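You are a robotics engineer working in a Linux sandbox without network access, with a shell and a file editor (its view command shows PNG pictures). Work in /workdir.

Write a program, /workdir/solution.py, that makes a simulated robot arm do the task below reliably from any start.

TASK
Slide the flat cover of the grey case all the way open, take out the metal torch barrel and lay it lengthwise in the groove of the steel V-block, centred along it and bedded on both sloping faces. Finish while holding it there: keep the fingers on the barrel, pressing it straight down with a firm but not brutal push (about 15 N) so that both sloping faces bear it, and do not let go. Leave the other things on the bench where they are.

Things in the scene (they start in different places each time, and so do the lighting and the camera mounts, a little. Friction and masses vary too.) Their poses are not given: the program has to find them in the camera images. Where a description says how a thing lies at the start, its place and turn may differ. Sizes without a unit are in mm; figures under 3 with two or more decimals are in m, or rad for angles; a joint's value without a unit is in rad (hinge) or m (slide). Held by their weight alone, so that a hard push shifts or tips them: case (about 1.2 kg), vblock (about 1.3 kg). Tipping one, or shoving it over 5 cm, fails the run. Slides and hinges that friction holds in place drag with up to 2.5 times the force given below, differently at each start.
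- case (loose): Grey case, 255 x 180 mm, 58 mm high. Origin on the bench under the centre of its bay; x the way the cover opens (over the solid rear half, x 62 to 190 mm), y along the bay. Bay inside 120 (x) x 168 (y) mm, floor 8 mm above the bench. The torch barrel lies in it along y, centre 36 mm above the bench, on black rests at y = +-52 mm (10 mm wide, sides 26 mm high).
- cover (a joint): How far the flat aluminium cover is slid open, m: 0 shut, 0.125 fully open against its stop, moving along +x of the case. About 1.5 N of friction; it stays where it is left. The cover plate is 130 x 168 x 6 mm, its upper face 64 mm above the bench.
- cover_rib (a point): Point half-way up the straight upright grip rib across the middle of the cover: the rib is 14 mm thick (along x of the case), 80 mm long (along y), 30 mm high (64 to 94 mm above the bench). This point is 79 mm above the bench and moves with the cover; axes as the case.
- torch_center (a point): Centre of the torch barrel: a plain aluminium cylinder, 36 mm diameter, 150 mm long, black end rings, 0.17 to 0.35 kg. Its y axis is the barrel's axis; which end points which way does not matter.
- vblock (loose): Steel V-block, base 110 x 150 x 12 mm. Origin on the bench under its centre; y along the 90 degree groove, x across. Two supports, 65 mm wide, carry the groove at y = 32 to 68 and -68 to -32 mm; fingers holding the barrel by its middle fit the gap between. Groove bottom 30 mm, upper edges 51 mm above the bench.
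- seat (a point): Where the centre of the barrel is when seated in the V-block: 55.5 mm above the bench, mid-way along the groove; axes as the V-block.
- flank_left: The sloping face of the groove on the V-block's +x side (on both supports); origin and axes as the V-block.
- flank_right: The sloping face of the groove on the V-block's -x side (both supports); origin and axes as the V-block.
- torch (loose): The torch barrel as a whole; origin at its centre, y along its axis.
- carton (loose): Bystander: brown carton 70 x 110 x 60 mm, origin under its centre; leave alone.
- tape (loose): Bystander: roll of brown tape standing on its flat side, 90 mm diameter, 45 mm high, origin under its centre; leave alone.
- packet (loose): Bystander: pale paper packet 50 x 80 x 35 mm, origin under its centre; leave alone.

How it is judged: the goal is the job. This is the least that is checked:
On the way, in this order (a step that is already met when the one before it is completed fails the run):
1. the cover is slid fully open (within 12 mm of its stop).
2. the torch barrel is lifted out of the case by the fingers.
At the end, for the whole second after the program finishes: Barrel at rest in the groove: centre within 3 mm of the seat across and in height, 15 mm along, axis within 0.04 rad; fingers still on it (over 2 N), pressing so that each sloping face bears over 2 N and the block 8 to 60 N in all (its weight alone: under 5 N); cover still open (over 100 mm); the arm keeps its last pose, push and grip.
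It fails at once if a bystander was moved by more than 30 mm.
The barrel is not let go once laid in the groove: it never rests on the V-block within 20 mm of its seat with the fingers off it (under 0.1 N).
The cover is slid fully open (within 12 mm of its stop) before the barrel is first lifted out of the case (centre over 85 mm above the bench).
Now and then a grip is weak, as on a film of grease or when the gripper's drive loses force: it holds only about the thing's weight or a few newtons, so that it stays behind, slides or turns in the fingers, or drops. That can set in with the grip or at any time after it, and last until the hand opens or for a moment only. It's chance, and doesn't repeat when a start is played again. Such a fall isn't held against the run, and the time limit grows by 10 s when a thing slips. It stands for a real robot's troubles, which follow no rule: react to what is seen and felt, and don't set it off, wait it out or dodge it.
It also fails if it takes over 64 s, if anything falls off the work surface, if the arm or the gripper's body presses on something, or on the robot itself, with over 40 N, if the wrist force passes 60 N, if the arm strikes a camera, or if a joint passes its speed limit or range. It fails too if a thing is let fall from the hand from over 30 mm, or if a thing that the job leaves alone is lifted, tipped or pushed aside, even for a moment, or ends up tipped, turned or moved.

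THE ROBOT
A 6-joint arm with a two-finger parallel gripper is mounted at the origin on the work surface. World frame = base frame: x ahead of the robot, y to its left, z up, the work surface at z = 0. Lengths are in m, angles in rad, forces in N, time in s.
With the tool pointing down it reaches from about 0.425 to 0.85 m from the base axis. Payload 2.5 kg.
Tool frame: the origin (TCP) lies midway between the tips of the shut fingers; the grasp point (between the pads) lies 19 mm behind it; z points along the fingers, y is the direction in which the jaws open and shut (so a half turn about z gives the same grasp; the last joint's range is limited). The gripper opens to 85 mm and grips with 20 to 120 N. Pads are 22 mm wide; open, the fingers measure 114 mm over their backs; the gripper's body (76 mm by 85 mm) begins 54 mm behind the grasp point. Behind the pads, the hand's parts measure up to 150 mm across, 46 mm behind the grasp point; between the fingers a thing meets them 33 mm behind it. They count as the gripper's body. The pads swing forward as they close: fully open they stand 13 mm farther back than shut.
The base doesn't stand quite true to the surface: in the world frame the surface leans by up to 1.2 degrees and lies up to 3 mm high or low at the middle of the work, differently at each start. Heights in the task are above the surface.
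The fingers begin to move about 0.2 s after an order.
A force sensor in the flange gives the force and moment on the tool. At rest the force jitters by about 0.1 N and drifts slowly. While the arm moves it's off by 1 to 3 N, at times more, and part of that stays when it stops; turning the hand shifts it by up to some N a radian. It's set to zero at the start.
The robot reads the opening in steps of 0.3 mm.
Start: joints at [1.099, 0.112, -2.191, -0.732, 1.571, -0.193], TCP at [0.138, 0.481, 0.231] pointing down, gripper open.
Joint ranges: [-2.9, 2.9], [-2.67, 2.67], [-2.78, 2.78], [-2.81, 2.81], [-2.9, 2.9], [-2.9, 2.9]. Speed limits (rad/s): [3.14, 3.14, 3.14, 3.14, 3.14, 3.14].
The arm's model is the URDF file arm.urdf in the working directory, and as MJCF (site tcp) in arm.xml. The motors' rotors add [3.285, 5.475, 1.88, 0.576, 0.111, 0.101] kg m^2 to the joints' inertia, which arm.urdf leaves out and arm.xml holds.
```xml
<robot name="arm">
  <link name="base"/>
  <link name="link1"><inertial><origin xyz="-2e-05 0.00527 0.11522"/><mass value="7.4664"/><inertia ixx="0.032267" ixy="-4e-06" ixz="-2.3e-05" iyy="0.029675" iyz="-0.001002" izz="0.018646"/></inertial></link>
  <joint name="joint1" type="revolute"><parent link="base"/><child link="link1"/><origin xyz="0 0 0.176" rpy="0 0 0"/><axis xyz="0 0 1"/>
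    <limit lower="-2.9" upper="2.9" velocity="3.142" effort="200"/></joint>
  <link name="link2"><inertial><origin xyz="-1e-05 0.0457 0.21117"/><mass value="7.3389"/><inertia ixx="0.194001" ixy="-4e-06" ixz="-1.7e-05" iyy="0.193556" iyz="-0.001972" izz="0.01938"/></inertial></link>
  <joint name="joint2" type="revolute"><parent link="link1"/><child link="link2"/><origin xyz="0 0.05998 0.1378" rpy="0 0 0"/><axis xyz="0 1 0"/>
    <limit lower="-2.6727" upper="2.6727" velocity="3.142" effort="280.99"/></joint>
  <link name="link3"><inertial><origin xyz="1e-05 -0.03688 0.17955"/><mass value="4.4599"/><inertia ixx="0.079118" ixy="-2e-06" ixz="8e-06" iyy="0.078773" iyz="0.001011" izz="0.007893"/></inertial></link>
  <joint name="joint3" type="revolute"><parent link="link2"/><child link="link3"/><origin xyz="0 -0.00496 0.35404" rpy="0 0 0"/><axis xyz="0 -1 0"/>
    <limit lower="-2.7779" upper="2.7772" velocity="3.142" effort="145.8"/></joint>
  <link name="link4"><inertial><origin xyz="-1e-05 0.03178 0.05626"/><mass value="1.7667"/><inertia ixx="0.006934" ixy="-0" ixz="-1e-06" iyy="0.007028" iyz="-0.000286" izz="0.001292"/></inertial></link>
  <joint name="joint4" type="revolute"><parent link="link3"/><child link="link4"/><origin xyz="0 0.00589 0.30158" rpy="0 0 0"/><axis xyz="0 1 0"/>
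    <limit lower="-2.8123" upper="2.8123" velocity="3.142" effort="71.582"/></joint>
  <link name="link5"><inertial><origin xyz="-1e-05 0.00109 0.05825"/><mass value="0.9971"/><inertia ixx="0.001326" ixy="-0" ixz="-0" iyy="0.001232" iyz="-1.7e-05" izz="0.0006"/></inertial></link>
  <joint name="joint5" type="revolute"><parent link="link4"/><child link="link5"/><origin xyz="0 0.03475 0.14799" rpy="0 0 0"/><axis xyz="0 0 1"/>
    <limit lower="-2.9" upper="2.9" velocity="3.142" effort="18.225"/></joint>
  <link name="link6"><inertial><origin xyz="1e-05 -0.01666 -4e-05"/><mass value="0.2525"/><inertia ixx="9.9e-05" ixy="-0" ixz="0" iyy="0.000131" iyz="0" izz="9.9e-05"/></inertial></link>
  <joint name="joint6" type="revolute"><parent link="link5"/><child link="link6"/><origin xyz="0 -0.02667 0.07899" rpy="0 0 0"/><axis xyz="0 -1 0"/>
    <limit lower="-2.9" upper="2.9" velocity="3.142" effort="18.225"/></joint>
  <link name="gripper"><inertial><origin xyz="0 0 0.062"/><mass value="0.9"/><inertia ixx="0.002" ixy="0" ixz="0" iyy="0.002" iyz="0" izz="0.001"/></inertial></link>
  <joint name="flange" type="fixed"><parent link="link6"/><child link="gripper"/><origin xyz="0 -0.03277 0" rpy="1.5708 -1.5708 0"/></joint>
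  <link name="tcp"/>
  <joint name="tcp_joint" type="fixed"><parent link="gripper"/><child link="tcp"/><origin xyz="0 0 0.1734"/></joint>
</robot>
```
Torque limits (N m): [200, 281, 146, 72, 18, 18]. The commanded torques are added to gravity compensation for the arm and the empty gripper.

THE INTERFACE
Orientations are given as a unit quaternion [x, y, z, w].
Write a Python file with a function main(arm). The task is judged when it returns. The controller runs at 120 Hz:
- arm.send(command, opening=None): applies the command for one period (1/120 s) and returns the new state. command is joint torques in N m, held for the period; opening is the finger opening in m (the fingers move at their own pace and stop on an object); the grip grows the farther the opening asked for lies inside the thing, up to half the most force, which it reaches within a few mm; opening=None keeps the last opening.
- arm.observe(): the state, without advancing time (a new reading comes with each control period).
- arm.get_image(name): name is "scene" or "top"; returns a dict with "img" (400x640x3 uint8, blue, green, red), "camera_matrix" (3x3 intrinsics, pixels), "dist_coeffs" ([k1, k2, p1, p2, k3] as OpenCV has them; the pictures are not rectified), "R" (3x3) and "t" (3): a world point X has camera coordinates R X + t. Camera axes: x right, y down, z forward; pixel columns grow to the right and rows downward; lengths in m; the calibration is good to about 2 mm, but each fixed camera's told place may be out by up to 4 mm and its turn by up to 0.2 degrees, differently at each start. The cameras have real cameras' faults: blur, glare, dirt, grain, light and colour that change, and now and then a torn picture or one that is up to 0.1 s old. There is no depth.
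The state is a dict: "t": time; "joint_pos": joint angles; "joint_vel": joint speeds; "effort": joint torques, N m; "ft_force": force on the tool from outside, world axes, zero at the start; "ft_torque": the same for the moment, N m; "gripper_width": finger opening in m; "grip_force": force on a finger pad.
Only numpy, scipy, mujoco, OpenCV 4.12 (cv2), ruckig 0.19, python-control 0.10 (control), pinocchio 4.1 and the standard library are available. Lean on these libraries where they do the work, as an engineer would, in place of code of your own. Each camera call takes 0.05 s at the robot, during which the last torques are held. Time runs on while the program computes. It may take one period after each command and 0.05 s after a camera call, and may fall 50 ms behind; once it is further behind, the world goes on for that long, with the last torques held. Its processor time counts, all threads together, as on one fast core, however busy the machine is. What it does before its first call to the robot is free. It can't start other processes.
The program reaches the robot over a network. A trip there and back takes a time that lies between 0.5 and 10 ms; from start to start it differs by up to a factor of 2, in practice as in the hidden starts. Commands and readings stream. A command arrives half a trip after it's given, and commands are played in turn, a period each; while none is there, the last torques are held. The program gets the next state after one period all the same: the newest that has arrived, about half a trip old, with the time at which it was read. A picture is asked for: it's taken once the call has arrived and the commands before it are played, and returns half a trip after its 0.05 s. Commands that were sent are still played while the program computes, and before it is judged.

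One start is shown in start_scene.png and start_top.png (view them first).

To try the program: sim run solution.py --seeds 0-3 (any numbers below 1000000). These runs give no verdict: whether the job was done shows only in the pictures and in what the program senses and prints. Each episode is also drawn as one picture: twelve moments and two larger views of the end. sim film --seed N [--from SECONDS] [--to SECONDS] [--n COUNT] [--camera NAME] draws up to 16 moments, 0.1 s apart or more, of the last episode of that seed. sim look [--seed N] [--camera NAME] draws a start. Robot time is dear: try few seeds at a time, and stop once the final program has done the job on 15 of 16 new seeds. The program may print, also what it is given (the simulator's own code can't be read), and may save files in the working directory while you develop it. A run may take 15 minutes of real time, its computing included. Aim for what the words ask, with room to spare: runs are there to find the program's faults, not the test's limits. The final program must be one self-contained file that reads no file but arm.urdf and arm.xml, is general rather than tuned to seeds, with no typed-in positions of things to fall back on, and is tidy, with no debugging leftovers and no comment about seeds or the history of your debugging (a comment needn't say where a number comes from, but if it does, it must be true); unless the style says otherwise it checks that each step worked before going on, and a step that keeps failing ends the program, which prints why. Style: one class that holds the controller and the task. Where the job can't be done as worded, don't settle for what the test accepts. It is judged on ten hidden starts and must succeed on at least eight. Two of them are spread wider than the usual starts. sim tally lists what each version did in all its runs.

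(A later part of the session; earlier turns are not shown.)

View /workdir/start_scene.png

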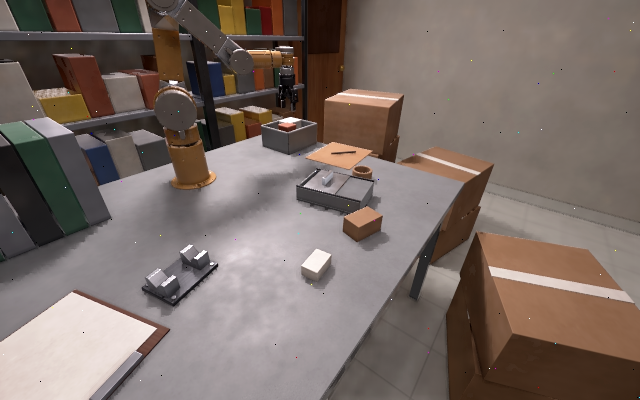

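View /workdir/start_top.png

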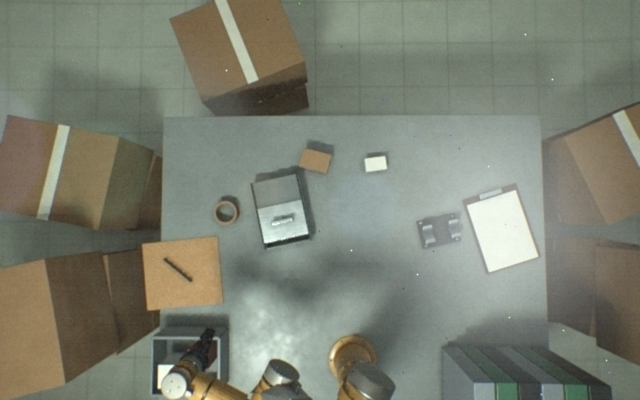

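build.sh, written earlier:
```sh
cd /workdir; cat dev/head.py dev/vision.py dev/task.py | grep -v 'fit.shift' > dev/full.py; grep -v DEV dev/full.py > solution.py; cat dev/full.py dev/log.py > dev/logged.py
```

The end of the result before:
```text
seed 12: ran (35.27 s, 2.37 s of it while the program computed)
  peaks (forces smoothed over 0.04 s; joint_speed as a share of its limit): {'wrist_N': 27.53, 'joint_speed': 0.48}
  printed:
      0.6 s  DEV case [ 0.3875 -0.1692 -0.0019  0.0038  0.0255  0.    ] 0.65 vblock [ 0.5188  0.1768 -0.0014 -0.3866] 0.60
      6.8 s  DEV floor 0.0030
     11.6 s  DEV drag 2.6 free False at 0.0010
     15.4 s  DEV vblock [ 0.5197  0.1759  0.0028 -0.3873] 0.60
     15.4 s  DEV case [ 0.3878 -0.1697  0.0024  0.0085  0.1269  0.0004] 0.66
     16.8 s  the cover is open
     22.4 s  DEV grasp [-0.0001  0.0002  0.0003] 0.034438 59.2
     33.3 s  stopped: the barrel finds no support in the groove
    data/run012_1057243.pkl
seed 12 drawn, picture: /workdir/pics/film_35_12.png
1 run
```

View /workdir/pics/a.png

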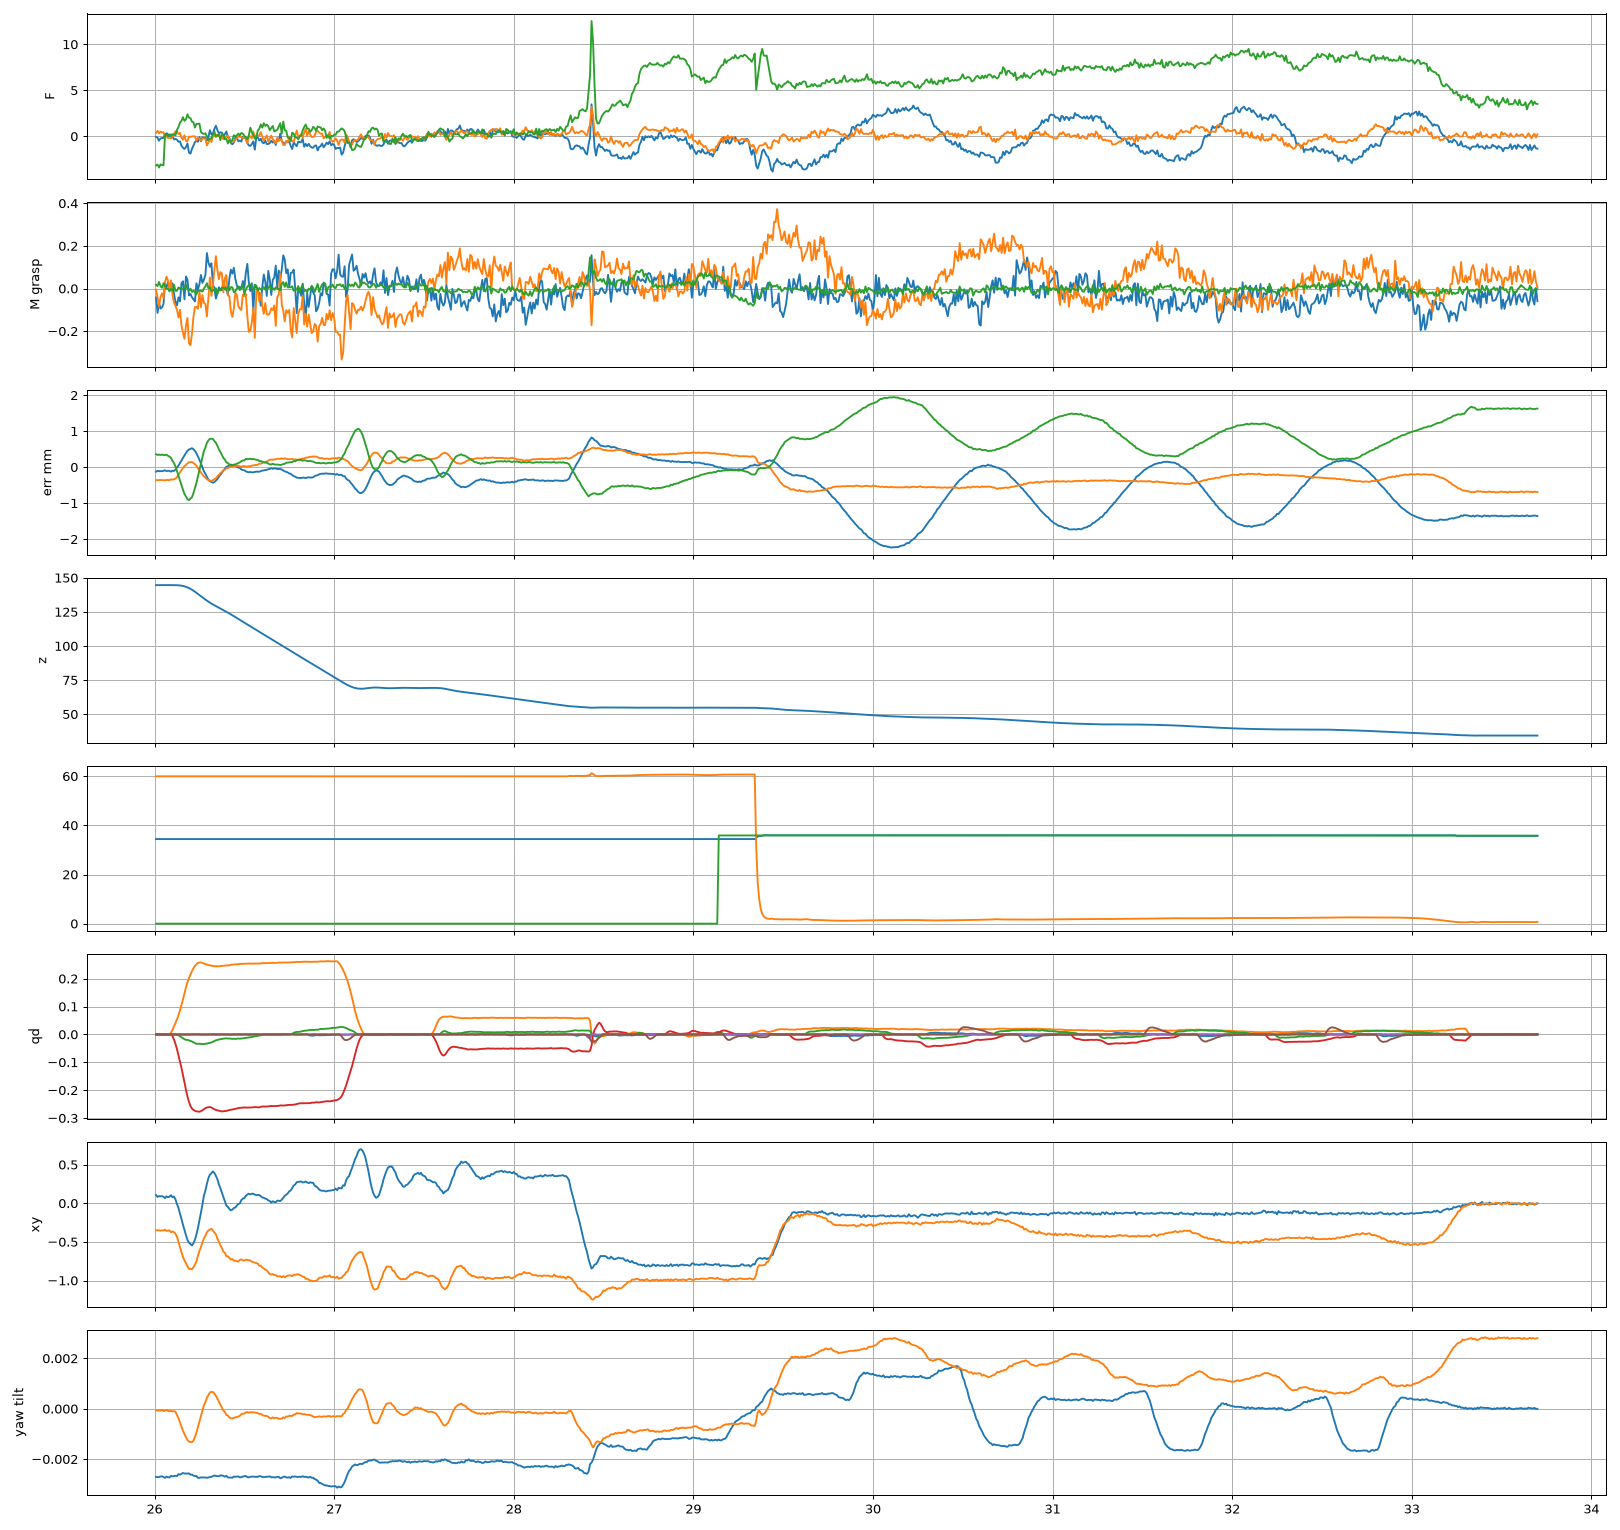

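```bash
cd /workdir; python - <<'E'
import sys; sys.path.insert(0,'dev'); from ed import Ed
e=Ed('dev/task.py')
e.between("    def rock(self)","    def run(self)",'''    def rock(self, slipping):
        """Rock the barrel down the flanks. True once a whole round takes it no deeper."""
        height = self.height()
        for phase in np.linspace(0, 2 * np.pi, round(1.0 / DT)):
            if slipping():
                return False
            if abs(self.goal[4]) > 0.4:
                raise RuntimeError("the barrel does not level out in the groove")
            self.give_way(12, side=4 * np.sin(phase), twist=0.2 * np.sin(2 * phase))
        return height - self.height() < 0.25 * MM

    def press(self, slipping):
        """Build up the push and leave it to steady torques. True if it stands still and straight."""
        load, lowest = self.PUSH + self.BARREL_WEIGHT, self.height() - 0.7 * MM
        for time in np.arange(0, 1.2, DT):
            if slipping() or self.height() < lowest:
                return False
            if time < 0.9:
                self.give_way(load)
            else:
                self.send(np.zeros(6))
        force, moment = self.wrench()
        self.report(f"DEV press {((self.pose() - self.seat_pose())[:3] @ turn(self.vblock[3])).round(4)} yaw {np.sin(self.pose()[3]-self.vblock[3]):.3f} tilt {self.pose()[4]:.3f} {force.round(1)} {moment.round(2)} grip {self.state['grip_force']:.1f}")
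        return abs(force[2] - load) < 4 and abs(force[0]) < 2.5 and abs(moment[0]) < 0.45

    def regrip_in_groove(self, gap):
        """Take a fresh grip while one finger keeps the barrel pinned against the far flank.

        The hand moves sideways by as much as that finger swings out: a little ahead of it when
        opening and a little behind it when closing, so that it never lifts off.
        """
        width, lean = 2 * BARREL_RADIUS, 4.0
        tight, wide = width - 2 * MM, width + gap
        orders = np.r_[np.full(round(0.5 / DT), tight), np.arange(tight, wide, 5 * MM * DT),
                       np.full(round(0.25 / DT), wide), np.arange(wide, tight, -10 * MM * DT),
                       np.zeros(round(0.45 / DT))]
        early, late = round((self.FINGER_DELAY - 0.1) / DT), round((self.FINGER_DELAY + 0.05) / DT)
        self.bear_down(self.BARREL_WEIGHT, 0.35)
        shift = 0.0
        for i, self.opening in enumerate(orders):
            follow = (np.max(orders[max(i - late, 0):max(i - early, 0)], initial=width) - width) / 2
            self.goal[:3] += turn(self.goal[3])[:, 0] * (follow - shift)
            shift = follow
            self.give_way(self.BARREL_WEIGHT, self.ACROSS, side=lean)

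    def seat_barrel(self):
        """Bed the barrel in the groove and press on it, with a finger on it at all times."""
        def slipping():
            return self.grip_failing() or self.height() < lowest

        lowest, gaps = SEAT_HEIGHT - 4 * MM, [6 * MM, 9 * MM, 12 * MM]
        self.tare()
        self.move_to_height(SEAT_HEIGHT - 2 * MM, 0.018, self.feels(3))
        self.bear_down(6, 0.6)
        for _ in range(14):
            if self.rock(slipping) and self.press(slipping):
                break
            if not self.holds():
                raise RuntimeError("the barrel has slipped out of the fingers")
            if slipping():
                if not gaps:
                    raise RuntimeError("the grip stays too weak to press with")
                self.report("the grip is weak: gripping anew in the groove")
                self.regrip_in_groove(gaps.pop(0))
                lowest = max(self.height() - 5 * MM, SEAT_HEIGHT - 16 * MM)
        else:
            raise RuntimeError("the barrel does not come to rest in the groove")
        across = (self.pose() - self.seat_pose())[:3] @ turn(self.vblock[3])[:, 0]
        if abs(across) > 15 * MM or abs(np.sin(self.pose()[3] - self.vblock[3])) > 0.1:
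            raise RuntimeError("the barrel rests on something, but not where the groove was seen")

''')
e.rep("    SIDEWAYS, GUIDED = (1, 0, 0, 1, 0), (0, 1, 1, 0, 0)","    SIDEWAYS, ACROSS, GUIDED = (1, 0, 0, 1, 0), (1, 0, 0, 0, 0), (0, 1, 1, 0, 0)")
e.rep("    FULL_GRIP = 60.0\n","    FULL_GRIP, FINGER_DELAY = 60.0, 0.2\n")
E
sh dev/build.sh
cat > dev/w_light.py <<'E'

_rock=TorchJob.rock; _send=TorchJob.send; _w=[0,0.0]; _F=TorchJob.grip_failing
def rock(self,s):
    if _w[0]==0: _w[0]=1
    return _rock(self,s)
def send(self,t):
    o=self.opening
    if _w[0]==1:
        if o>.039: _w[0]=2
        self.opening=max(o,.03585)
    _send(self,t); self.opening=o
TorchJob.rock=rock; TorchJob.send=send
E
cat dev/full.py dev/w_light.py dev/log.py > dev/x2.py; sim run dev/x2.py --seeds 13; python dev/plot.py 13 27 70
```

View /workdir/pics/a.png

```text
seed 13: ran (36.68 s, 2.41 s of it while the program computed)
  peaks (forces smoothed over 0.04 s; joint_speed as a share of its limit): {'wrist_N': 33.96, 'joint_speed': 0.51}
  printed:
      0.6 s  DEV case [ 0.4583 -0.1206 -0.0007 -0.0022  0.0301  0.    ] 0.59 vblock [ 4.988e-01  1.307e-01 -4.000e-04 -4.949e-01] 0.56
      6.9 s  DEV floor -0.0008
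     11.4 s  DEV drag 2.0 free False at -0.0027
     15.2 s  DEV vblock [ 0.4987  0.1308 -0.0008 -0.4967] 0.56
     15.2 s  DEV case [ 4.575e-01 -1.199e-01 -8.000e-04 -4.000e-04  1.264e-01  4.500e-03] 0.60
     16.9 s  the cover is open
     22.4 s  DEV grasp [-0.0005 -0.0002  0.0003] 0.034438 59.3
     28.9 s  the grip is weak: gripping anew in the groove
     35.1 s  DEV press [-0.0074 -0.0005 -0.0003] yaw 0.001 tilt 0.000 [ 0.5 -0.1 18.5] [0.08 0.09 0.02] grip 61.0
     35.1 s  the barrel is bedded; the block bears 18.5 N
    data/run013_1261115.pkl
seed 13 drawn, picture: /workdir/pics/film_36_13.png
1 run
```

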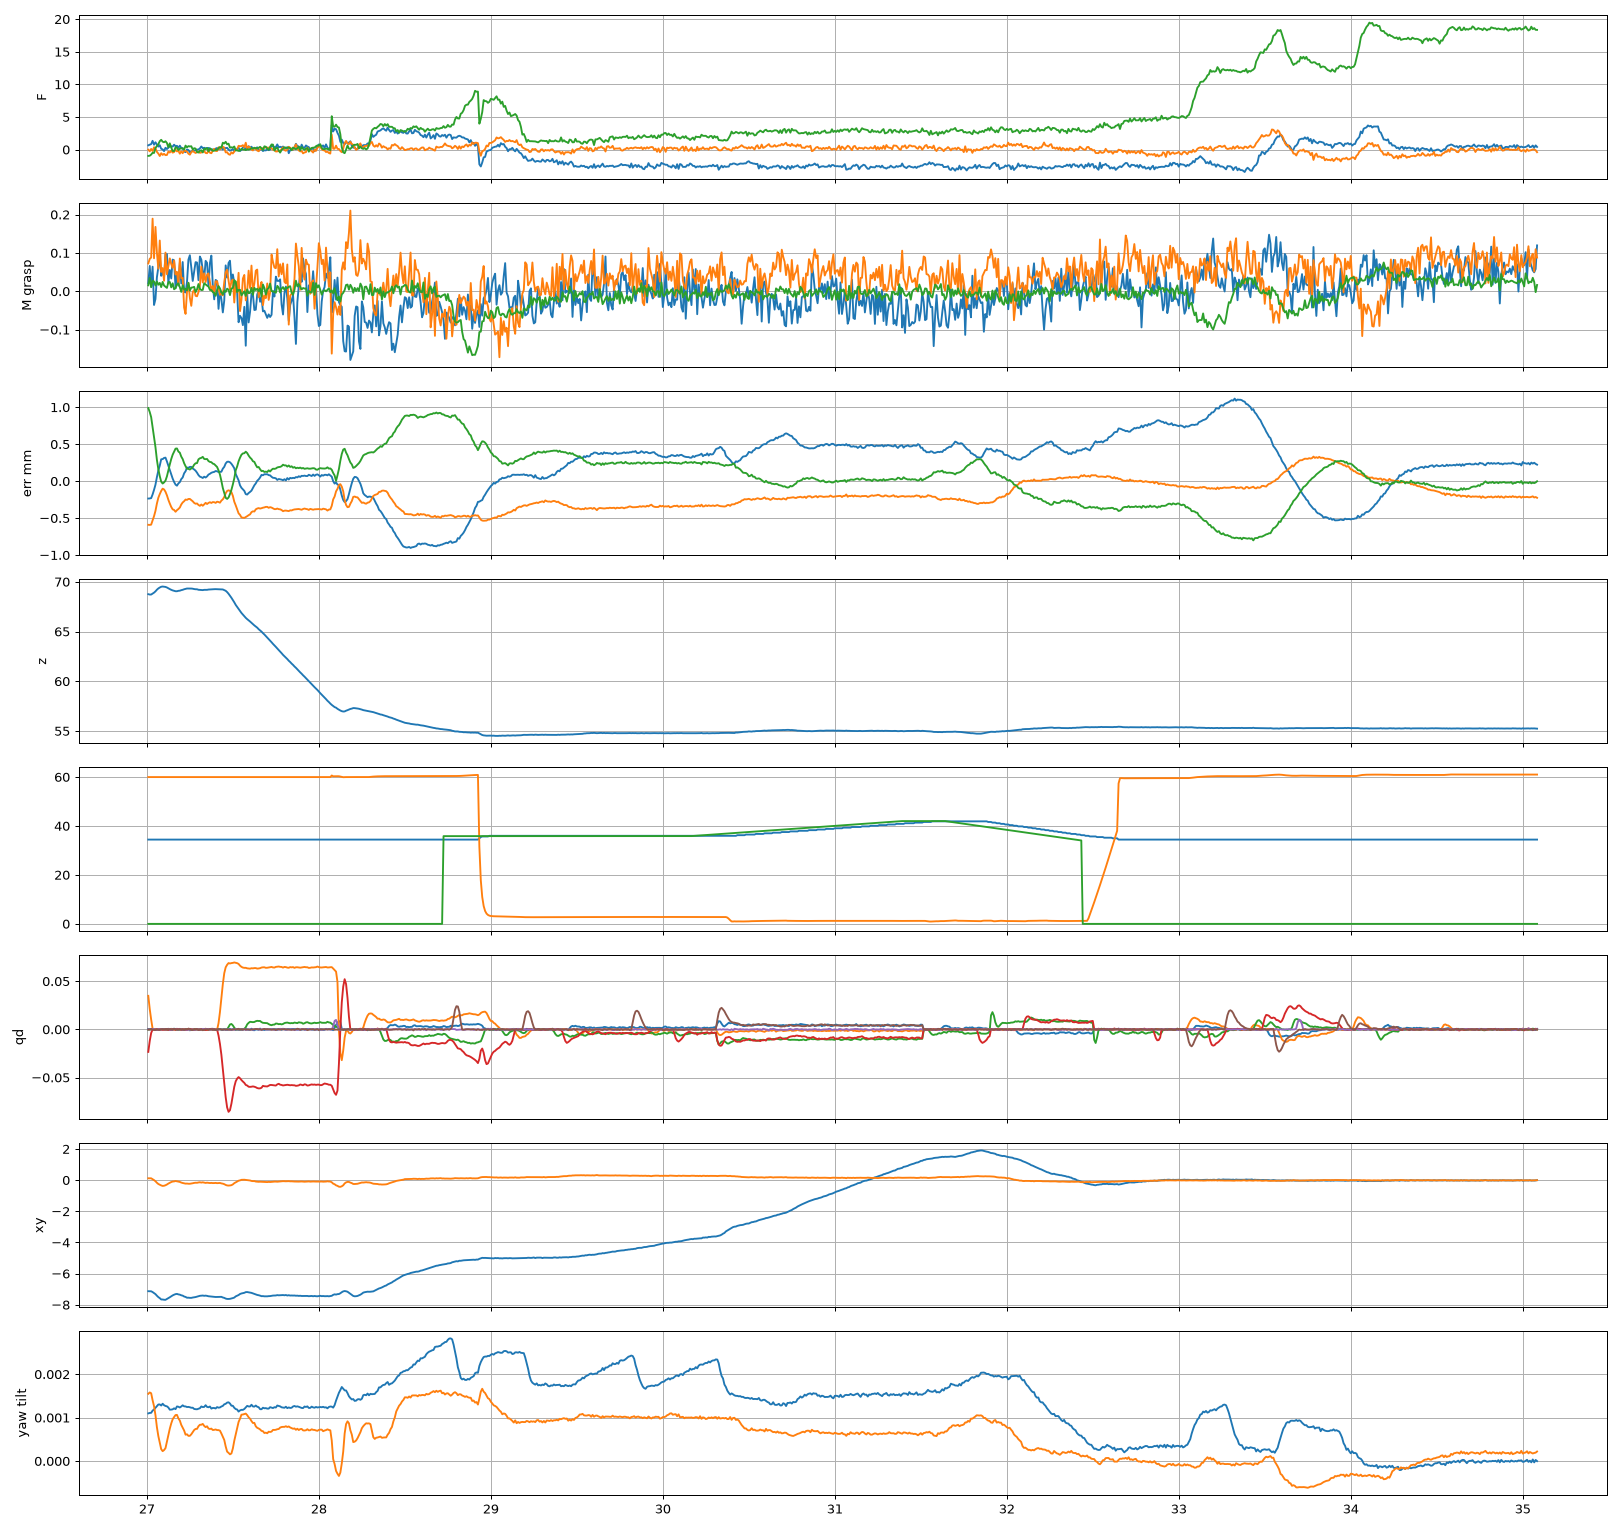

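```bash
cd /workdir; python - <<'E'
import sys; sys.path.insert(0,'dev'); from ed import Ed
e=Ed('dev/task.py')
e.rep("def regrip_in_groove(self, gap):","def regrip_in_groove(self, gap, side):")
e.rep("        width, lean = 2 * BARREL_RADIUS, 4.0\n","        width = 2 * BARREL_RADIUS\n")
e.rep("* (follow - shift)","* side * (follow - shift)")
e.rep("side=lean)","side=3.6 * side)")
e.rep("lowest, gaps = SEAT_HEIGHT - 4 * MM, [6 * MM, 9 * MM, 12 * MM]","lowest, regrips = SEAT_HEIGHT - 4 * MM, [(6 * MM, 1), (9 * MM, -1), (12 * MM, 1)]")
e.rep("if not gaps:","if not regrips:"); e.rep("(gaps.pop(0))","(*regrips.pop(0))")
e.rep('''            self.report(f"the barrel is bedded; the block bears {self.wrench()[0][2]:.1f} N")
''','''            force = self.wrench()[0]
            self.report(f"the barrel is bedded, {self.height() / MM:.1f} mm above the bench at the pads; "
                        f"the block bears {force[2]:.1f} N down and {force[0]:.1f} N across")
''')
E
sh dev/build.sh; cat solution.py; awk 'length>110' solution.py; python -m pyflakes solution.py
```

```text
"""Open the case, take out the torch barrel and press it into the V-block.

All poses are in the bench frame: the base frame turned so that z is opposite to gravity,
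with z = 0 near the bench top. Things are found by fitting their shapes to both cameras at
once; heights, the cover's stop and the bedding in the groove are found by touch.
"""
import cv2
import numpy as np
import pinocchio as pin
from ruckig import ControlInterface, InputParameter, OutputParameter, Result, Ruckig
from scipy.ndimage import map_coordinates
from scipy.spatial.transform import Rotation

cv2.setNumThreads(1)

MM = 1e-3
DT = 1 / 120
UP = np.array([0.0, 0.0, 1.0])
REACH = (0.425, 0.85)
GOOD_FIT = 0.3      # share of the pictures' contrast that a fitted shape must explain

COVER_TRAVEL = 125 * MM
COVER_TOP = 64 * MM
RIB_THICKNESS = 14 * MM
BARREL_RADIUS = 18 * MM
REST_HEIGHT = 36 * MM
SEAT_HEIGHT = 55.5 * MM


# ---------------------------------------------------------------- shapes (sizes in mm)

def prism(section, y0, y1, skip=()):
    """Faces (corners, outward normal) of a convex, anticlockwise (x, z) section drawn along y."""
    faces = [([(x, y, z) for x, z in section], (0, side, 0)) for y, side in ((y0, -1), (y1, 1))]
    for (xa, za), (xb, zb) in zip(section, section[1:] + section[:1]):
        corners = [(xa, y0, za), (xb, y0, zb), (xb, y1, zb), (xa, y1, za)]
        faces.append((corners, (zb - za, 0, xa - xb)))
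    return [face for i, face in enumerate(faces) if i not in skip]


def box(x0, x1, y0, y1, z0, z1, skip=()):
    """Faces of a box, in the order -y, +y, bottom, +x, top, -x."""
    return prism([(x0, z0), (x1, z0), (x1, z1), (x0, z1)], y0, y1, skip)


def solid(*layers):
    """Pack layers of convex parts into arrays. Later layers are painted over earlier ones."""
    rows = []
    for level, parts in enumerate(layers):
        for part in parts:
            centre = np.vstack([corners for corners, _ in part]).mean(0)
            rows += [(corners + corners[-1:] * (12 - len(corners)), normal, centre, level)
                     for corners, normal in part]
    corners, normals, centres, levels = (np.array(column, float) for column in zip(*rows))
    return corners * MM, normals, centres * MM, levels


ROUND = [(18 * np.cos(a), 18 * np.sin(a)) for a in np.arange(12) * np.pi / 6]
V_HALVES = ([(0, 12), (32.5, 12), (32.5, 50), (21, 51), (0, 30)],
            [(-32.5, 12), (0, 12), (0, 30), (-21, 51), (-32.5, 50)])
BARREL = solid([prism(ROUND, -75, -65), prism(ROUND, -65, 65), prism(ROUND, 65, 75)])
BAY = solid([[(corners, np.negative(n)) for corners, n in box(-60, 60, -84, 84, 8, 58)]],
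            [box(-30, 30, y - 5, y + 5, 8, 26) for y in (-52, 52)])
SHELL = solid([box(-65, 190, -90, 90, 0, 58, skip=(4,))],
              [box(x0, x1, -90, 90, 58, 58.01, skip=(0, 1, 2, 3, 5))
               for x0, x1 in ((-65, -60), (60, 190))],
              [box(-65, 190, y - 3, y + 3, 58, 64) for y in (-87, 87)])
COVER = solid([box(-65, 65, -84, 84, 58, 64, skip=(0, 1))], [box(-7, 7, -40, 40, 64, 94)])
VBLOCK = solid([box(-55, 55, -75, 75, 0, 12)],
               [box(x - 5, x + 5, y - 5, y + 5, 12, 15, skip=(0, 1, 2, 3, 5))
                for x in (-44, 44) for y in (-64, 64)],
               [prism(half, y - 18, y + 18) for half in V_HALVES for y in (-50, 50)])

# Level edges for the coarse search: (axis it runs along, offset across, from, to, height).
CASE_MIDDLE = 62.5 * MM
CASE_EDGES = ([(0, y, -127, 127, z) for y in (-88, 88) for z in (0, 62)]
              + [(1, x, -88, 88, z) for x in (-127, 127) for z in (0, 62)])
VBLOCK_EDGES = ([(0, y, -55, 55, 8) for y in (-75, 75)] + [(1, x, -75, 75, 8) for x in (-55, 55)]
                + [(0, y, -30, 30, 45) for y in (-68, -32, 32, 68)]
                + [(1, x, y - 18, y + 18, 45) for x in (-30, 30) for y in (-50, 50)])


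def turn(yaw, tilt=0.0):
    """Rotation by yaw about the vertical, after a tilt that raises the +y end."""
    return pin.rpy.rpyToMatrix(float(tilt), 0.0, float(yaw))


def case_shape(p):
    """p: x, y, z, yaw, opening of the cover, place of the barrel along the bay."""
    rot = turn(p[3])
    return [(BAY, p[:3], rot), (BARREL, p[:3] + rot @ [0, p[5], REST_HEIGHT], rot),
            (SHELL, p[:3], rot), (COVER, p[:3] + rot @ [p[4], 0, 0], rot)]


def vblock_shape(p):
    """p: x, y, z, yaw."""
    return [(VBLOCK, p[:3], turn(p[3]))]


def barrel_shape(p):
    """p: x, y, z of the centre, yaw, tilt."""
    return [(BARREL, p[:3], turn(p[3], p[4]))]


# ---------------------------------------------------------------- vision

def make_view(shots, bench):
    """Merge one camera's shots into a clean, undistorted grey picture with its projection."""
    shot = shots[0]
    grey = np.median([s["img"].mean(2, dtype=np.float32) for s in shots], axis=0)
    smooth = cv2.medianBlur(grey, 3)
    ring = np.ones((3, 3), np.uint8)
    ring[1, 1] = 0
    stuck = (grey > cv2.dilate(grey, ring) + 15) | (grey < cv2.erode(grey, ring) - 15)
    grey[stuck] = smooth[stuck]
    k = shot["camera_matrix"]
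    maps = cv2.initUndistortRectifyMap(k, shot["dist_coeffs"], None, k, grey.shape[::-1], cv2.CV_32F)
    rot, shift = shot["R"] @ bench.rotation, shot["R"] @ bench.translation + shot["t"]
    return {"grey": cv2.remap(grey, *maps, cv2.INTER_CUBIC, borderMode=cv2.BORDER_REPLICATE),
            "P": k @ np.column_stack([rot, shift]), "eye": -rot.T @ shift}


def project(view, points):
    h = points @ view["P"][:, :3].T + view["P"][:, 3]
    return h[..., :2] / h[..., 2:]


def edge_evidence(view, rot, corner, cell, size, height):
    """How clearly edges run along the x and y of a level grid turned by rot, at that height."""
    plane = np.zeros((4, 3))
    plane[:3, :2] = rot[:, :2] * cell
    plane[:, 2] = *(rot @ [*corner, height]), 1
    flat = cv2.warpPerspective(view["grey"], view["P"] @ plane, (size, size),
                               flags=cv2.INTER_LINEAR | cv2.WARP_INVERSE_MAP,
                               borderMode=cv2.BORDER_REPLICATE)
    flat = cv2.GaussianBlur(flat, (0, 0), 0.7)
    gx, gy = (cv2.Sobel(flat, cv2.CV_32F, 1 - i, i, scale=1 / 8) ** 2 for i in (0, 1))
    along_x = (gy - gx) / (gx + gy + 2.0 ** 2)
    return (cv2.dilate(along_x, np.ones((3, 1))), cv2.dilate(-along_x, np.ones((1, 3))))


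def search(views, edges, count, apart=0.04):
    """The best few (x, y, yaw) within reach for an outline that looks alike after a half turn."""
    cell, size = 5 * MM, 300
    found = []
    for yaw in np.radians(np.arange(-90, 90, 4)):
        rot = turn(yaw)
        corner = (rot.T @ [REACH[0], 0, 0])[:2] - cell * size / 2
        score = np.zeros((size, size), np.float32)
        for view in views:
            evidence = {h: edge_evidence(view, rot, corner, cell, size, h * MM)
                        for h in {edge[4] for edge in edges}}
            for axis, offset, start, end, height in edges:
                order = 1 - 2 * axis
                length = round((end - start) * MM / cell)
                mean = cv2.blur(evidence[height][axis], (length, 1)[::order])
                dx, dy = np.round(np.array([(start + end) / 2, offset]) * MM / cell).astype(int)[::order]
                score += np.roll(np.maximum(mean, 0), (-dy, -dx), (0, 1))
        rows, cols = np.nonzero((score == cv2.dilate(score, np.ones((7, 7)))) & (score > 1))
        places = (corner + cell * np.column_stack([cols, rows])) @ rot[:2, :2].T
        radius = np.hypot(*places.T)
        ok = (radius > REACH[0] - 0.1) & (radius < REACH[1] + 0.1) & (places[:, 0] > 0.3 * radius)
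        found.append(np.column_stack([score[rows, cols], places, np.full(len(rows), yaw)])[ok])
    found = np.vstack(found)
    best = []
    while len(found) and len(best) < count:
        top = found[found[:, 0].argmax()]
        best.append(top[1:])
        found = found[(np.hypot(*(found[:, 1:3] - top[1:3]).T) > apart)
                      | (abs(np.sin(found[:, 3] - top[3])) > 0.4)]
    return best


def render(view, bodies, origin, size, fine):
    """Picture of face numbers (0 is the background), with fine x fine samples to a pixel."""
    labels = np.zeros((size[1] * fine, size[0] * fine), np.uint8)
    first = 1
    for (corners, normals, centres, levels), place, rot in bodies:
        eye = rot.T @ (view["eye"] - place)
        facing = np.einsum("ij,ij->i", normals, eye - corners[:, 0]) > 0
        pixels = (project(view, corners @ rot.T + place) - origin + 0.5) * fine - 0.5
        pixels = np.round(pixels * 16).astype(np.int32)
        for i in np.lexsort((-np.linalg.norm(centres - eye, axis=1), levels)):
            if facing[i]:
                cv2.fillConvexPoly(labels, pixels[i], int(first + i), cv2.LINE_8, 4)
        first += len(levels)
    return labels


def compare(view, shape, p, steps, shift, blur, fine):
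    """Linearised mismatch between a picture and a shape whose faces each take their best grey.

    Returns the normal equations for (p, image shift) and the share of the contrast explained.
    """
    bodies = shape(p)
    pixels = np.vstack([project(view, body[0].reshape(-1, 3) @ rot.T + place)
                        for body, place, rot in bodies]) + shift
    low = np.maximum(pixels.min(0).astype(int) - 8, 0)
    high = np.minimum(pixels.max(0).astype(int) + 9, view["grey"].shape[::-1])
    n = len(p) + 2
    if min(high - low) < 12:
        return np.zeros((n, n)), np.zeros(n), 0.0
    size = tuple(high - low)

    def band(image, lens=0.8):
        sharp = cv2.GaussianBlur(image, (0, 0), np.hypot(blur, lens))
        return sharp - cv2.blur(sharp, (int(4 * blur) * 2 + 5,) * 2)

    def paint(labels, greys):
        return cv2.resize(cv2.LUT(labels, greys), size, interpolation=cv2.INTER_AREA)

    labels = render(view, bodies, low - shift, size, fine)
    mask = cv2.dilate((labels[::fine, ::fine] > 0).astype(np.uint8), np.ones((3, 3)),
                      iterations=int(2 + blur)) > 0
    faces = [f for f in np.flatnonzero(np.bincount(labels.ravel())) if f]
    one_hot = np.eye(256, dtype=np.float32)
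    basis = np.column_stack([band(paint(labels, one_hot[f]))[mask] for f in faces]).astype(float)
    seen = band(view["grey"][low[1]:high[1], low[0]:high[0]], 0.0)[mask].astype(float)
    weight = np.ones_like(seen)
    for _ in range(3):
        weighted = basis.T * weight
        inverse = np.linalg.inv(weighted @ basis + 0.03 * np.eye(len(faces)))
        fitted = inverse @ (weighted @ seen)
        error = seen - basis @ fitted
        scale = max(np.mean(abs(error)), 0.25)
        weight = 1 / (1 + (error / (3 * scale)) ** 2)
    share = 1 - np.mean(abs(error)) / (np.mean(abs(seen)) + 0.05)
    if steps is None:
        return None, None, share

    greys = np.zeros(256, np.float32)
    greys[faces] = fitted
    slopes = np.column_stack([-s[mask] for s in np.gradient(band(paint(labels, greys)))[::-1]])
    middle = p[:3] + 30 * MM * UP
    flow = (project(view, middle + MM * np.eye(3)) - project(view, middle)) / MM
    columns = [slopes @ flow.T]
    for step in np.diag(steps)[3:]:
        ahead, behind = (paint(render(view, shape(p + s), low - shift, size, fine), greys)
                         for s in (step, -step))
        columns.append(band(ahead - behind)[mask] / (2 * step.sum()))
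    jac = np.column_stack(columns + [slopes])
    jac -= basis @ (inverse @ (weighted @ jac))
    # Neighbouring pixels err together, so a patch of them counts as one reading.
    weighted = jac.T * weight / (30 * (1 + blur ** 2) * scale ** 2)
    return weighted @ jac, weighted @ error, share


def fit(views, shape, guess, spread, blurs=(1.5, 1.2, 1.2, 0.7, 0.5, 0.5, 0.5)):
    """Gauss-Newton fit of a shape to all views, each of which may be off by a pixel or so.

    Returns the parameters and the share of the contrast that they explain.
    """
    n = len(guess)
    start = np.r_[guess, np.zeros(2 * len(views))]
    prior = 1 / np.r_[spread, np.ones(2 * len(views))] ** 2
    steps = 0.15 * np.maximum(spread, 0.01)
    x = start.copy()
    for blur in blurs:
        hessian, gradient, shares = np.diag(prior), prior * (start - x), []
        for i, view in enumerate(views):
            index = np.r_[:n, n + 2 * i, n + 2 * i + 1]
            h, g, share = compare(view, shape, x[:n], steps, x[index[n:]], blur, 2 if blur > 1 else 4)
            hessian[np.ix_(index, index)] += h
            gradient[index] += g
            shares.append(share)
        x += np.linalg.solve(hessian, gradient)
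    return x[:n], np.mean(shares)


def best_fit(views, shape, guesses, spread):
    """Rough fits from all guesses, and a fine one from the best of them."""
    rough = [fit(views, shape, guess, spread, (2.5, 2, 1.5, 1.2)) for guess in guesses]
    return fit(views, shape, max(rough, key=lambda r: r[1])[0], spread)


def likeness(views, shape, p):
    """Quick score of a guess."""
    return sum(compare(view, shape, np.array(p), None, np.zeros(2), 2, 2)[2] for view in views)


def find_case(views, floor=0.0, before=None):
    """The case's parameters; once it has been seen before, its way round and the floor are known."""
    openings = range(4, 56, 12) if before is None else range(5, 126, 15)
    guesses = []
    for x, y, yaw in search(views, CASE_EDGES, 2):
        for way in (yaw, yaw + np.pi):
            if before is None or np.cos(way - before[3]) > 0:
                origin = np.array([x, y, floor]) - turn(way)[:, 0] * CASE_MIDDLE
                guesses.append(max((np.r_[origin, way, ajar * MM, 0] for ajar in openings),
                                   key=lambda g: likeness(views, case_shape, g)))
    spread = [0.02, 0.02, 0.003 if before is None else 0.001, 0.1, 0.02, 0.005]
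    return best_fit(views, case_shape, guesses, spread)


def find_vblock(views):
    guesses = [np.array([x, y, 0.0, yaw]) for x, y, yaw in search(views, VBLOCK_EDGES, 3)]
    return best_fit(views, vblock_shape, guesses, [0.02, 0.02, 0.003, 0.1])


def ring_contrast(view, p):
    """How much darker than its middle both ends of a supposed barrel look."""
    axis = turn(p[3], p[4])[:, 1]
    facing = view["eye"] - p[:3]
    facing -= axis * (facing @ axis)
    along = np.arange(-74, 75, 2)
    line = p[:3] + BARREL_RADIUS * facing / np.linalg.norm(facing) + np.outer(along * MM, axis)
    grey = map_coordinates(view["grey"], project(view, line).T[::-1], order=1, mode="nearest")
    middle = np.percentile(grey[abs(along) < 56], 25)
    return (middle - max(grey[along < -62].min(), grey[along > 62].min())) / (middle + 10)


def find_barrel(views, backdrop, floor, rests, seat):
    """Pose of the barrel on its rests, in the groove or elsewhere in reach; None if it is not seen.

    The backdrop views, taken while it lay on its rests, tell it from look-alikes.
    """
    def rings(p):
        seen = np.array([ring_contrast(view, p) for view in views])
        if np.linalg.norm(p[:2] - rests[:2]) > 0.05:
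            seen -= [max(ring_contrast(view, p), 0) for view in backdrop]
        return seen.mean()

    guesses = [rests, seat]
< truncated lines 324-557 >
...ad, axes)

    def set_opening(self, opening):
        self.opening = opening
        for _ in range(round(1.2 / DT)):
            if abs(self.state["gripper_width"] - opening) < 1.5 * MM:
                return
            self.step()

    def close_on(self, width):
        """Close slowly, letting the thing centre the hand, then grip fully. True if it is there."""
        self.opening = width + 14 * MM
        self.tare()
        while self.opening > width - 4 * MM:
            self.opening -= 22 * MM * DT
            self.give_way(0, self.SIDEWAYS)
        self.opening = 0.0
        self.bear_down(0, 0.3, self.SIDEWAYS)
        return self.holds(width)

    def holds(self, width=2 * BARREL_RADIUS):
        return abs(self.state["gripper_width"] - width) < 3.5 * MM

    def grip_failing(self):
        return not self.holds() or self.state["grip_force"] < 0.88 * self.FULL_GRIP

    def tip_reach(self):
        """How far the fingertips stand ahead of the grasp point: they swing back as they open."""
        return self.TIP - 13 * MM * (max(self.state["gripper_width"], 0) / 0.085) ** 2.7

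    def report(self, text):
        print(f"{self.state['t']:5.1f} s  {text}")

    def height(self):
        return self.pose()[2] - self.floor

    # ------------------------------------------------------------ looking

    def look(self, examine):
        """Returns examine(views). Meanwhile the joints' friction holds the arm where it is."""
        self.wait(0.1)
        self.send(np.zeros(6))
        shots = [[self.arm.get_image(name) for name in ("top", "scene")] for _ in range(5)]
        found = examine([make_view(series, self.bench) for series in zip(*shots)])
        for _ in range(8):
            self.send(np.zeros(6))
        self.motor_angles = self.state["joint_pos"].copy()
        return found

    def look_until(self, examine, failure):
        for _ in range(3):
            found = self.look(examine)
            if found is not None:
                return found
        raise RuntimeError(failure)

    def withdraw(self):
        """Straight up, then out of the cameras' way."""
        self.move_to_height(self.TRAVEL_HEIGHT, 0.25)
        self.move(self.home, 1.0, arc=True)

    def survey(self):
        def examine(views):
            (case, case_share), (vblock, vblock_share) = find_case(views), find_vblock(views)
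            return (case, vblock) if min(case_share, vblock_share) > GOOD_FIT else None

        self.case, self.vblock = self.look_until(examine, "the case or the V-block is not to be seen")
        self.floor = (self.case[2] + self.vblock[2]) / 2

    def review_vblock(self, views):
        guess = np.r_[self.vblock[:2], self.floor, self.vblock[3]]
        vblock, share = fit(views, vblock_shape, guess, [0.01, 0.01, 0.001, 0.05])
        if share > GOOD_FIT:
            self.vblock = vblock

    def review_case(self):
        def examine(views):
            self.backdrop = views
            self.review_vblock(views)
            case, share = find_case(views, self.floor, self.case)
            return case if share > GOOD_FIT else None

        self.case = self.look_until(examine, "the case is no longer to be seen")

    def rests_pose(self):
        """Pose of the barrel as it lies in the case."""
        centre = turn(self.case[3]) @ [0, self.case[5], REST_HEIGHT] + [*self.case[:2], self.floor]
        return np.r_[centre, self.case[3], 0.0]

    def seat_pose(self):
        """Pose of the barrel as it is to lie in the groove."""
        return np.r_[self.vblock[:2], self.floor + SEAT_HEIGHT, self.vblock[3], 0.0]

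    def locate_barrel(self):
        def examine(views):
            barrel = find_barrel(views, self.backdrop, self.floor, self.rests_pose(), self.seat_pose())
            if barrel is not None and np.linalg.norm(barrel[:2] - self.vblock[:2]) > 0.06:
                self.review_vblock(views)
            return barrel

        barrel = self.look_until(examine, "the barrel is not to be seen")
        if not REACH[0] - 0.04 < np.hypot(*barrel[:2]) < REACH[1]:
            raise RuntimeError("the barrel lies out of reach")
        return barrel

    # ------------------------------------------------------------ the cover

    def grip_rib(self):
        """Straddle the rib, learn the bench's height by touching the cover, and grip."""
        rib = self.case[:3] + turn(self.case[3])[:, 0] * self.case[4]
        self.opening = self.RIB_OPENING
        self.move(self.above(rib, self.case[3]), 1.0, arc=True)
        self.set_opening(self.RIB_OPENING)
        self.tare()
        touching = COVER_TOP + self.tip_reach()
        if not self.move_to_height(touching + 10 * MM, 0.07, self.feels(8)):
            return False
        self.tare()
        if self.move_to_height(touching - 12 * MM, 0.015, self.feels(4)):
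            return False
        self.floor = self.pose()[2] - touching
        self.move_to_height(COVER_TOP + self.TIP + 2 * MM, 0.05)
        return self.close_on(RIB_THICKNESS)

    def slide_cover(self):
        """Slide the gripped cover open. Returns where the rib met its stop, if that was felt."""
        along = np.r_[turn(self.case[3])[:, 0], 0, 0]
        travel = COVER_TRAVEL - self.case[4]
        drags = [0.0]

        def drag():
            drags.append(-(turn(self.goal[3]) @ self.wrench()[0]) @ along[:3])
            return drags[-1]

        self.bear_down(self.PIN_LOAD, 0.8, self.LEVEL)
        free = self.move(self.goal + along * max(travel - 10 * MM, 0), 0.07,
                         lambda: drag() > 10, load=self.PIN_LOAD)
        if free:
            limit = np.median(drags) + 2.5 if travel > 20 * MM else 6.5
            free = self.move(self.goal + along * 18 * MM, 0.015, lambda: drag() > limit, load=self.PIN_LOAD)
        stop = None if free else self.pose()[:3]
        self.bear_down(0, 0.5, self.LEVEL)
        return stop

    def open_cover(self):
        for _ in range(3):
            stop = self.slide_cover() if self.grip_rib() else None
            self.set_opening(self.RIB_OPENING)
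            self.withdraw()
            self.review_case()
            # The pictures give the opening to some mm only; a felt stop is far more exact.
            if stop is not None and self.case[4] > COVER_TRAVEL - 15 * MM:
                along = turn(self.case[3])[:, 0]
                self.case[:3] += along * ((stop - self.case[:3]) @ along - COVER_TRAVEL)
                return
            if self.case[4] > COVER_TRAVEL - 4 * MM:
                return
            self.report("the cover is not fully open yet")
        raise RuntimeError("the cover does not open fully")

    # ------------------------------------------------------------ fetching the barrel

    def reach_for(self, barrel):
        """Bring the open fingers down on either side of the barrel. False if they meet something."""
        pose = self.above(barrel, barrel[3])
        pose[4] = np.clip(barrel[4], -0.3, 0.3) * np.cos(pose[3] - barrel[3])
        self.opening = self.BARREL_OPENING
        self.move(pose, 1.0, arc=True)
        self.set_opening(self.BARREL_OPENING)
        self.tare()
        height = max(barrel[2] - self.floor - MM, self.TIP + 2 * MM)
        return self.move_to_height(height, 0.07, self.feels(8))

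    def grip_barrel(self):
        """Grip, and prove the grip by pressing with it as it will have to in the groove."""
        pose = self.goal.copy()
        for _ in range(4):
            if not self.close_on(2 * BARREL_RADIUS):
                return False
            lowest = self.height() - 1.2 * MM
            for _ in range(round(0.7 / DT)):
                self.give_way(self.PUSH, self.LEVEL)
                firm = self.height() > lowest and not self.grip_failing()
                if not firm:
                    break
            self.bear_down(0, 0.35, self.LEVEL)
            if firm and not self.grip_failing():
                return True
            self.report("the grip is weak: gripping anew")
            self.set_opening(self.BARREL_OPENING)
            self.move(pose, 0.05)
        return False

    def carry(self):
        """Bring the barrel to just above the groove. False if it slips on the way."""
        self.payload = self.BARREL_WEIGHT
        if not self.move_to_height(self.TRAVEL_HEIGHT, 0.15, self.grip_failing):
            return False
        if not self.move(self.above(self.vblock, self.vblock[3]), 0.45, self.grip_failing, arc=True):
            return False
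        # From here the groove is the nearest safe place for it, however weak the grip becomes.
        self.tare()
        touches = self.feels(6)
        if self.move_to_height(SEAT_HEIGHT + 14 * MM, 0.08, lambda: not self.holds() or touches()):
            return True
        # An early touch means that the barrel has sagged or turned; a little of that is bedded out.
        usable = self.holds() and self.height() < SEAT_HEIGHT + 24 * MM
        self.move_to_height(self.height() + 5 * MM, 0.05)
        return usable

    def put_back(self, source):
        """Return a badly held barrel to where it was picked up. True if it lies there as before."""
        def lost():
            return not self.holds()

        if np.linalg.norm(self.goal[:2] - source[:2]) > 5 * MM:
            if self.move_to_height(self.TRAVEL_HEIGHT, 0.1, lost):
                self.move(np.r_[source[:2], self.goal[2], source[3:]], 0.4, lost, arc=True)
        if lost():
            return False
        self.tare()
        touches = self.feels(7)
        self.move(source, 0.07, lambda: lost() or touches())
        for _ in range(round(2.5 / DT)):
            if lost() or self.pose()[2] < source[2] + MM:
                break
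            self.give_way(8, self.LEVEL)
        down = not lost() and self.pose()[2] < source[2] + 2 * MM
        self.bear_down(0, 0.2, self.LEVEL)
        return down

    def fetch_barrel(self):
        """Ends with the barrel held just above the groove."""
        barrel, astride = self.rests_pose(), False
        for _ in range(5):
            gripped = (astride or self.reach_for(barrel)) and self.grip_barrel()
            source = self.goal.copy()
            if gripped and self.carry():
                return
            self.report("the barrel slips" if gripped else "the barrel was not gripped")
            astride = gripped and self.put_back(source)
            self.payload = 0.0
            self.set_opening(self.BARREL_OPENING)
            if astride:
                self.move(source, 0.05)
            else:
                self.withdraw()
                barrel = self.locate_barrel()
        raise RuntimeError("the barrel cannot be picked up and held")

    # ------------------------------------------------------------ seating the barrel

    def rock(self, slipping):
        """Rock the barrel down the flanks. True once a whole round takes it no deeper."""
        height = self.height()
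        for phase in np.linspace(0, 2 * np.pi, round(1.0 / DT)):
            if slipping():
                return False
            if abs(self.goal[4]) > 0.4:
                raise RuntimeError("the barrel does not level out in the groove")
            self.give_way(12, side=4 * np.sin(phase), twist=0.2 * np.sin(2 * phase))
        return height - self.height() < 0.25 * MM

    def press(self, slipping):
        """Build up the push and leave it to steady torques. True if it stands still and straight."""
        load, lowest = self.PUSH + self.BARREL_WEIGHT, self.height() - 0.7 * MM
        for time in np.arange(0, 1.2, DT):
            if slipping() or self.height() < lowest:
                return False
            if time < 0.9:
                self.give_way(load)
            else:
                self.send(np.zeros(6))
        force, moment = self.wrench()
        return abs(force[2] - load) < 4 and abs(force[0]) < 2.5 and abs(moment[0]) < 0.45

    def regrip_in_groove(self, gap, side):
        """Take a fresh grip while one finger keeps the barrel pinned against the far flank.

        The hand moves sideways by as much as that finger swings out: a little ahead of it when
        opening and a little behind it when closing, so that it never lifts off.
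        """
        width = 2 * BARREL_RADIUS
        tight, wide = width - 2 * MM, width + gap
        orders = np.r_[np.full(round(0.5 / DT), tight), np.arange(tight, wide, 5 * MM * DT),
                       np.full(round(0.25 / DT), wide), np.arange(wide, tight, -10 * MM * DT),
                       np.zeros(round(0.45 / DT))]
        early, late = round((self.FINGER_DELAY - 0.1) / DT), round((self.FINGER_DELAY + 0.05) / DT)
        self.bear_down(self.BARREL_WEIGHT, 0.35)
        shift = 0.0
        for i, self.opening in enumerate(orders):
            follow = (np.max(orders[max(i - late, 0):max(i - early, 0)], initial=width) - width) / 2
            self.goal[:3] += turn(self.goal[3])[:, 0] * side * (follow - shift)
            shift = follow
            self.give_way(self.BARREL_WEIGHT, self.ACROSS, side=3.6 * side)

    def seat_barrel(self):
        """Bed the barrel in the groove and press on it, with a finger on it at all times."""
        def slipping():
            return self.grip_failing() or self.height() < lowest

        lowest, regrips = SEAT_HEIGHT - 4 * MM, [(6 * MM, 1), (9 * MM, -1), (12 * MM, 1)]
        self.tare()
        self.move_to_height(SEAT_HEIGHT - 2 * MM, 0.018, self.feels(3))
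        self.bear_down(6, 0.6)
        for _ in range(14):
            if self.rock(slipping) and self.press(slipping):
                break
            if not self.holds():
                raise RuntimeError("the barrel has slipped out of the fingers")
            if slipping():
                if not regrips:
                    raise RuntimeError("the grip stays too weak to press with")
                self.report("the grip is weak: gripping anew in the groove")
                self.regrip_in_groove(*regrips.pop(0))
                lowest = max(self.height() - 5 * MM, SEAT_HEIGHT - 16 * MM)
        else:
            raise RuntimeError("the barrel does not come to rest in the groove")
        across = (self.pose() - self.seat_pose())[:3] @ turn(self.vblock[3])[:, 0]
        if abs(across) > 15 * MM or abs(np.sin(self.pose()[3] - self.vblock[3])) > 0.1:
            raise RuntimeError("the barrel rests on something, but not where the groove was seen")

    def run(self):
        try:
            self.level_hand()
            self.survey()
            self.open_cover()
            self.report("the cover is open")
            self.fetch_barrel()
            self.seat_barrel()
            force = self.wrench()[0]
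            self.report(f"the barrel is bedded, {self.height() / MM:.1f} mm above the bench at the pads; "
                        f"the block bears {force[2]:.1f} N down and {force[0]:.1f} N across")
        except RuntimeError as reason:
            self.report(f"stopped: {reason}")
            self.halt()


def main(arm):
    TorchJob(arm).run()
```

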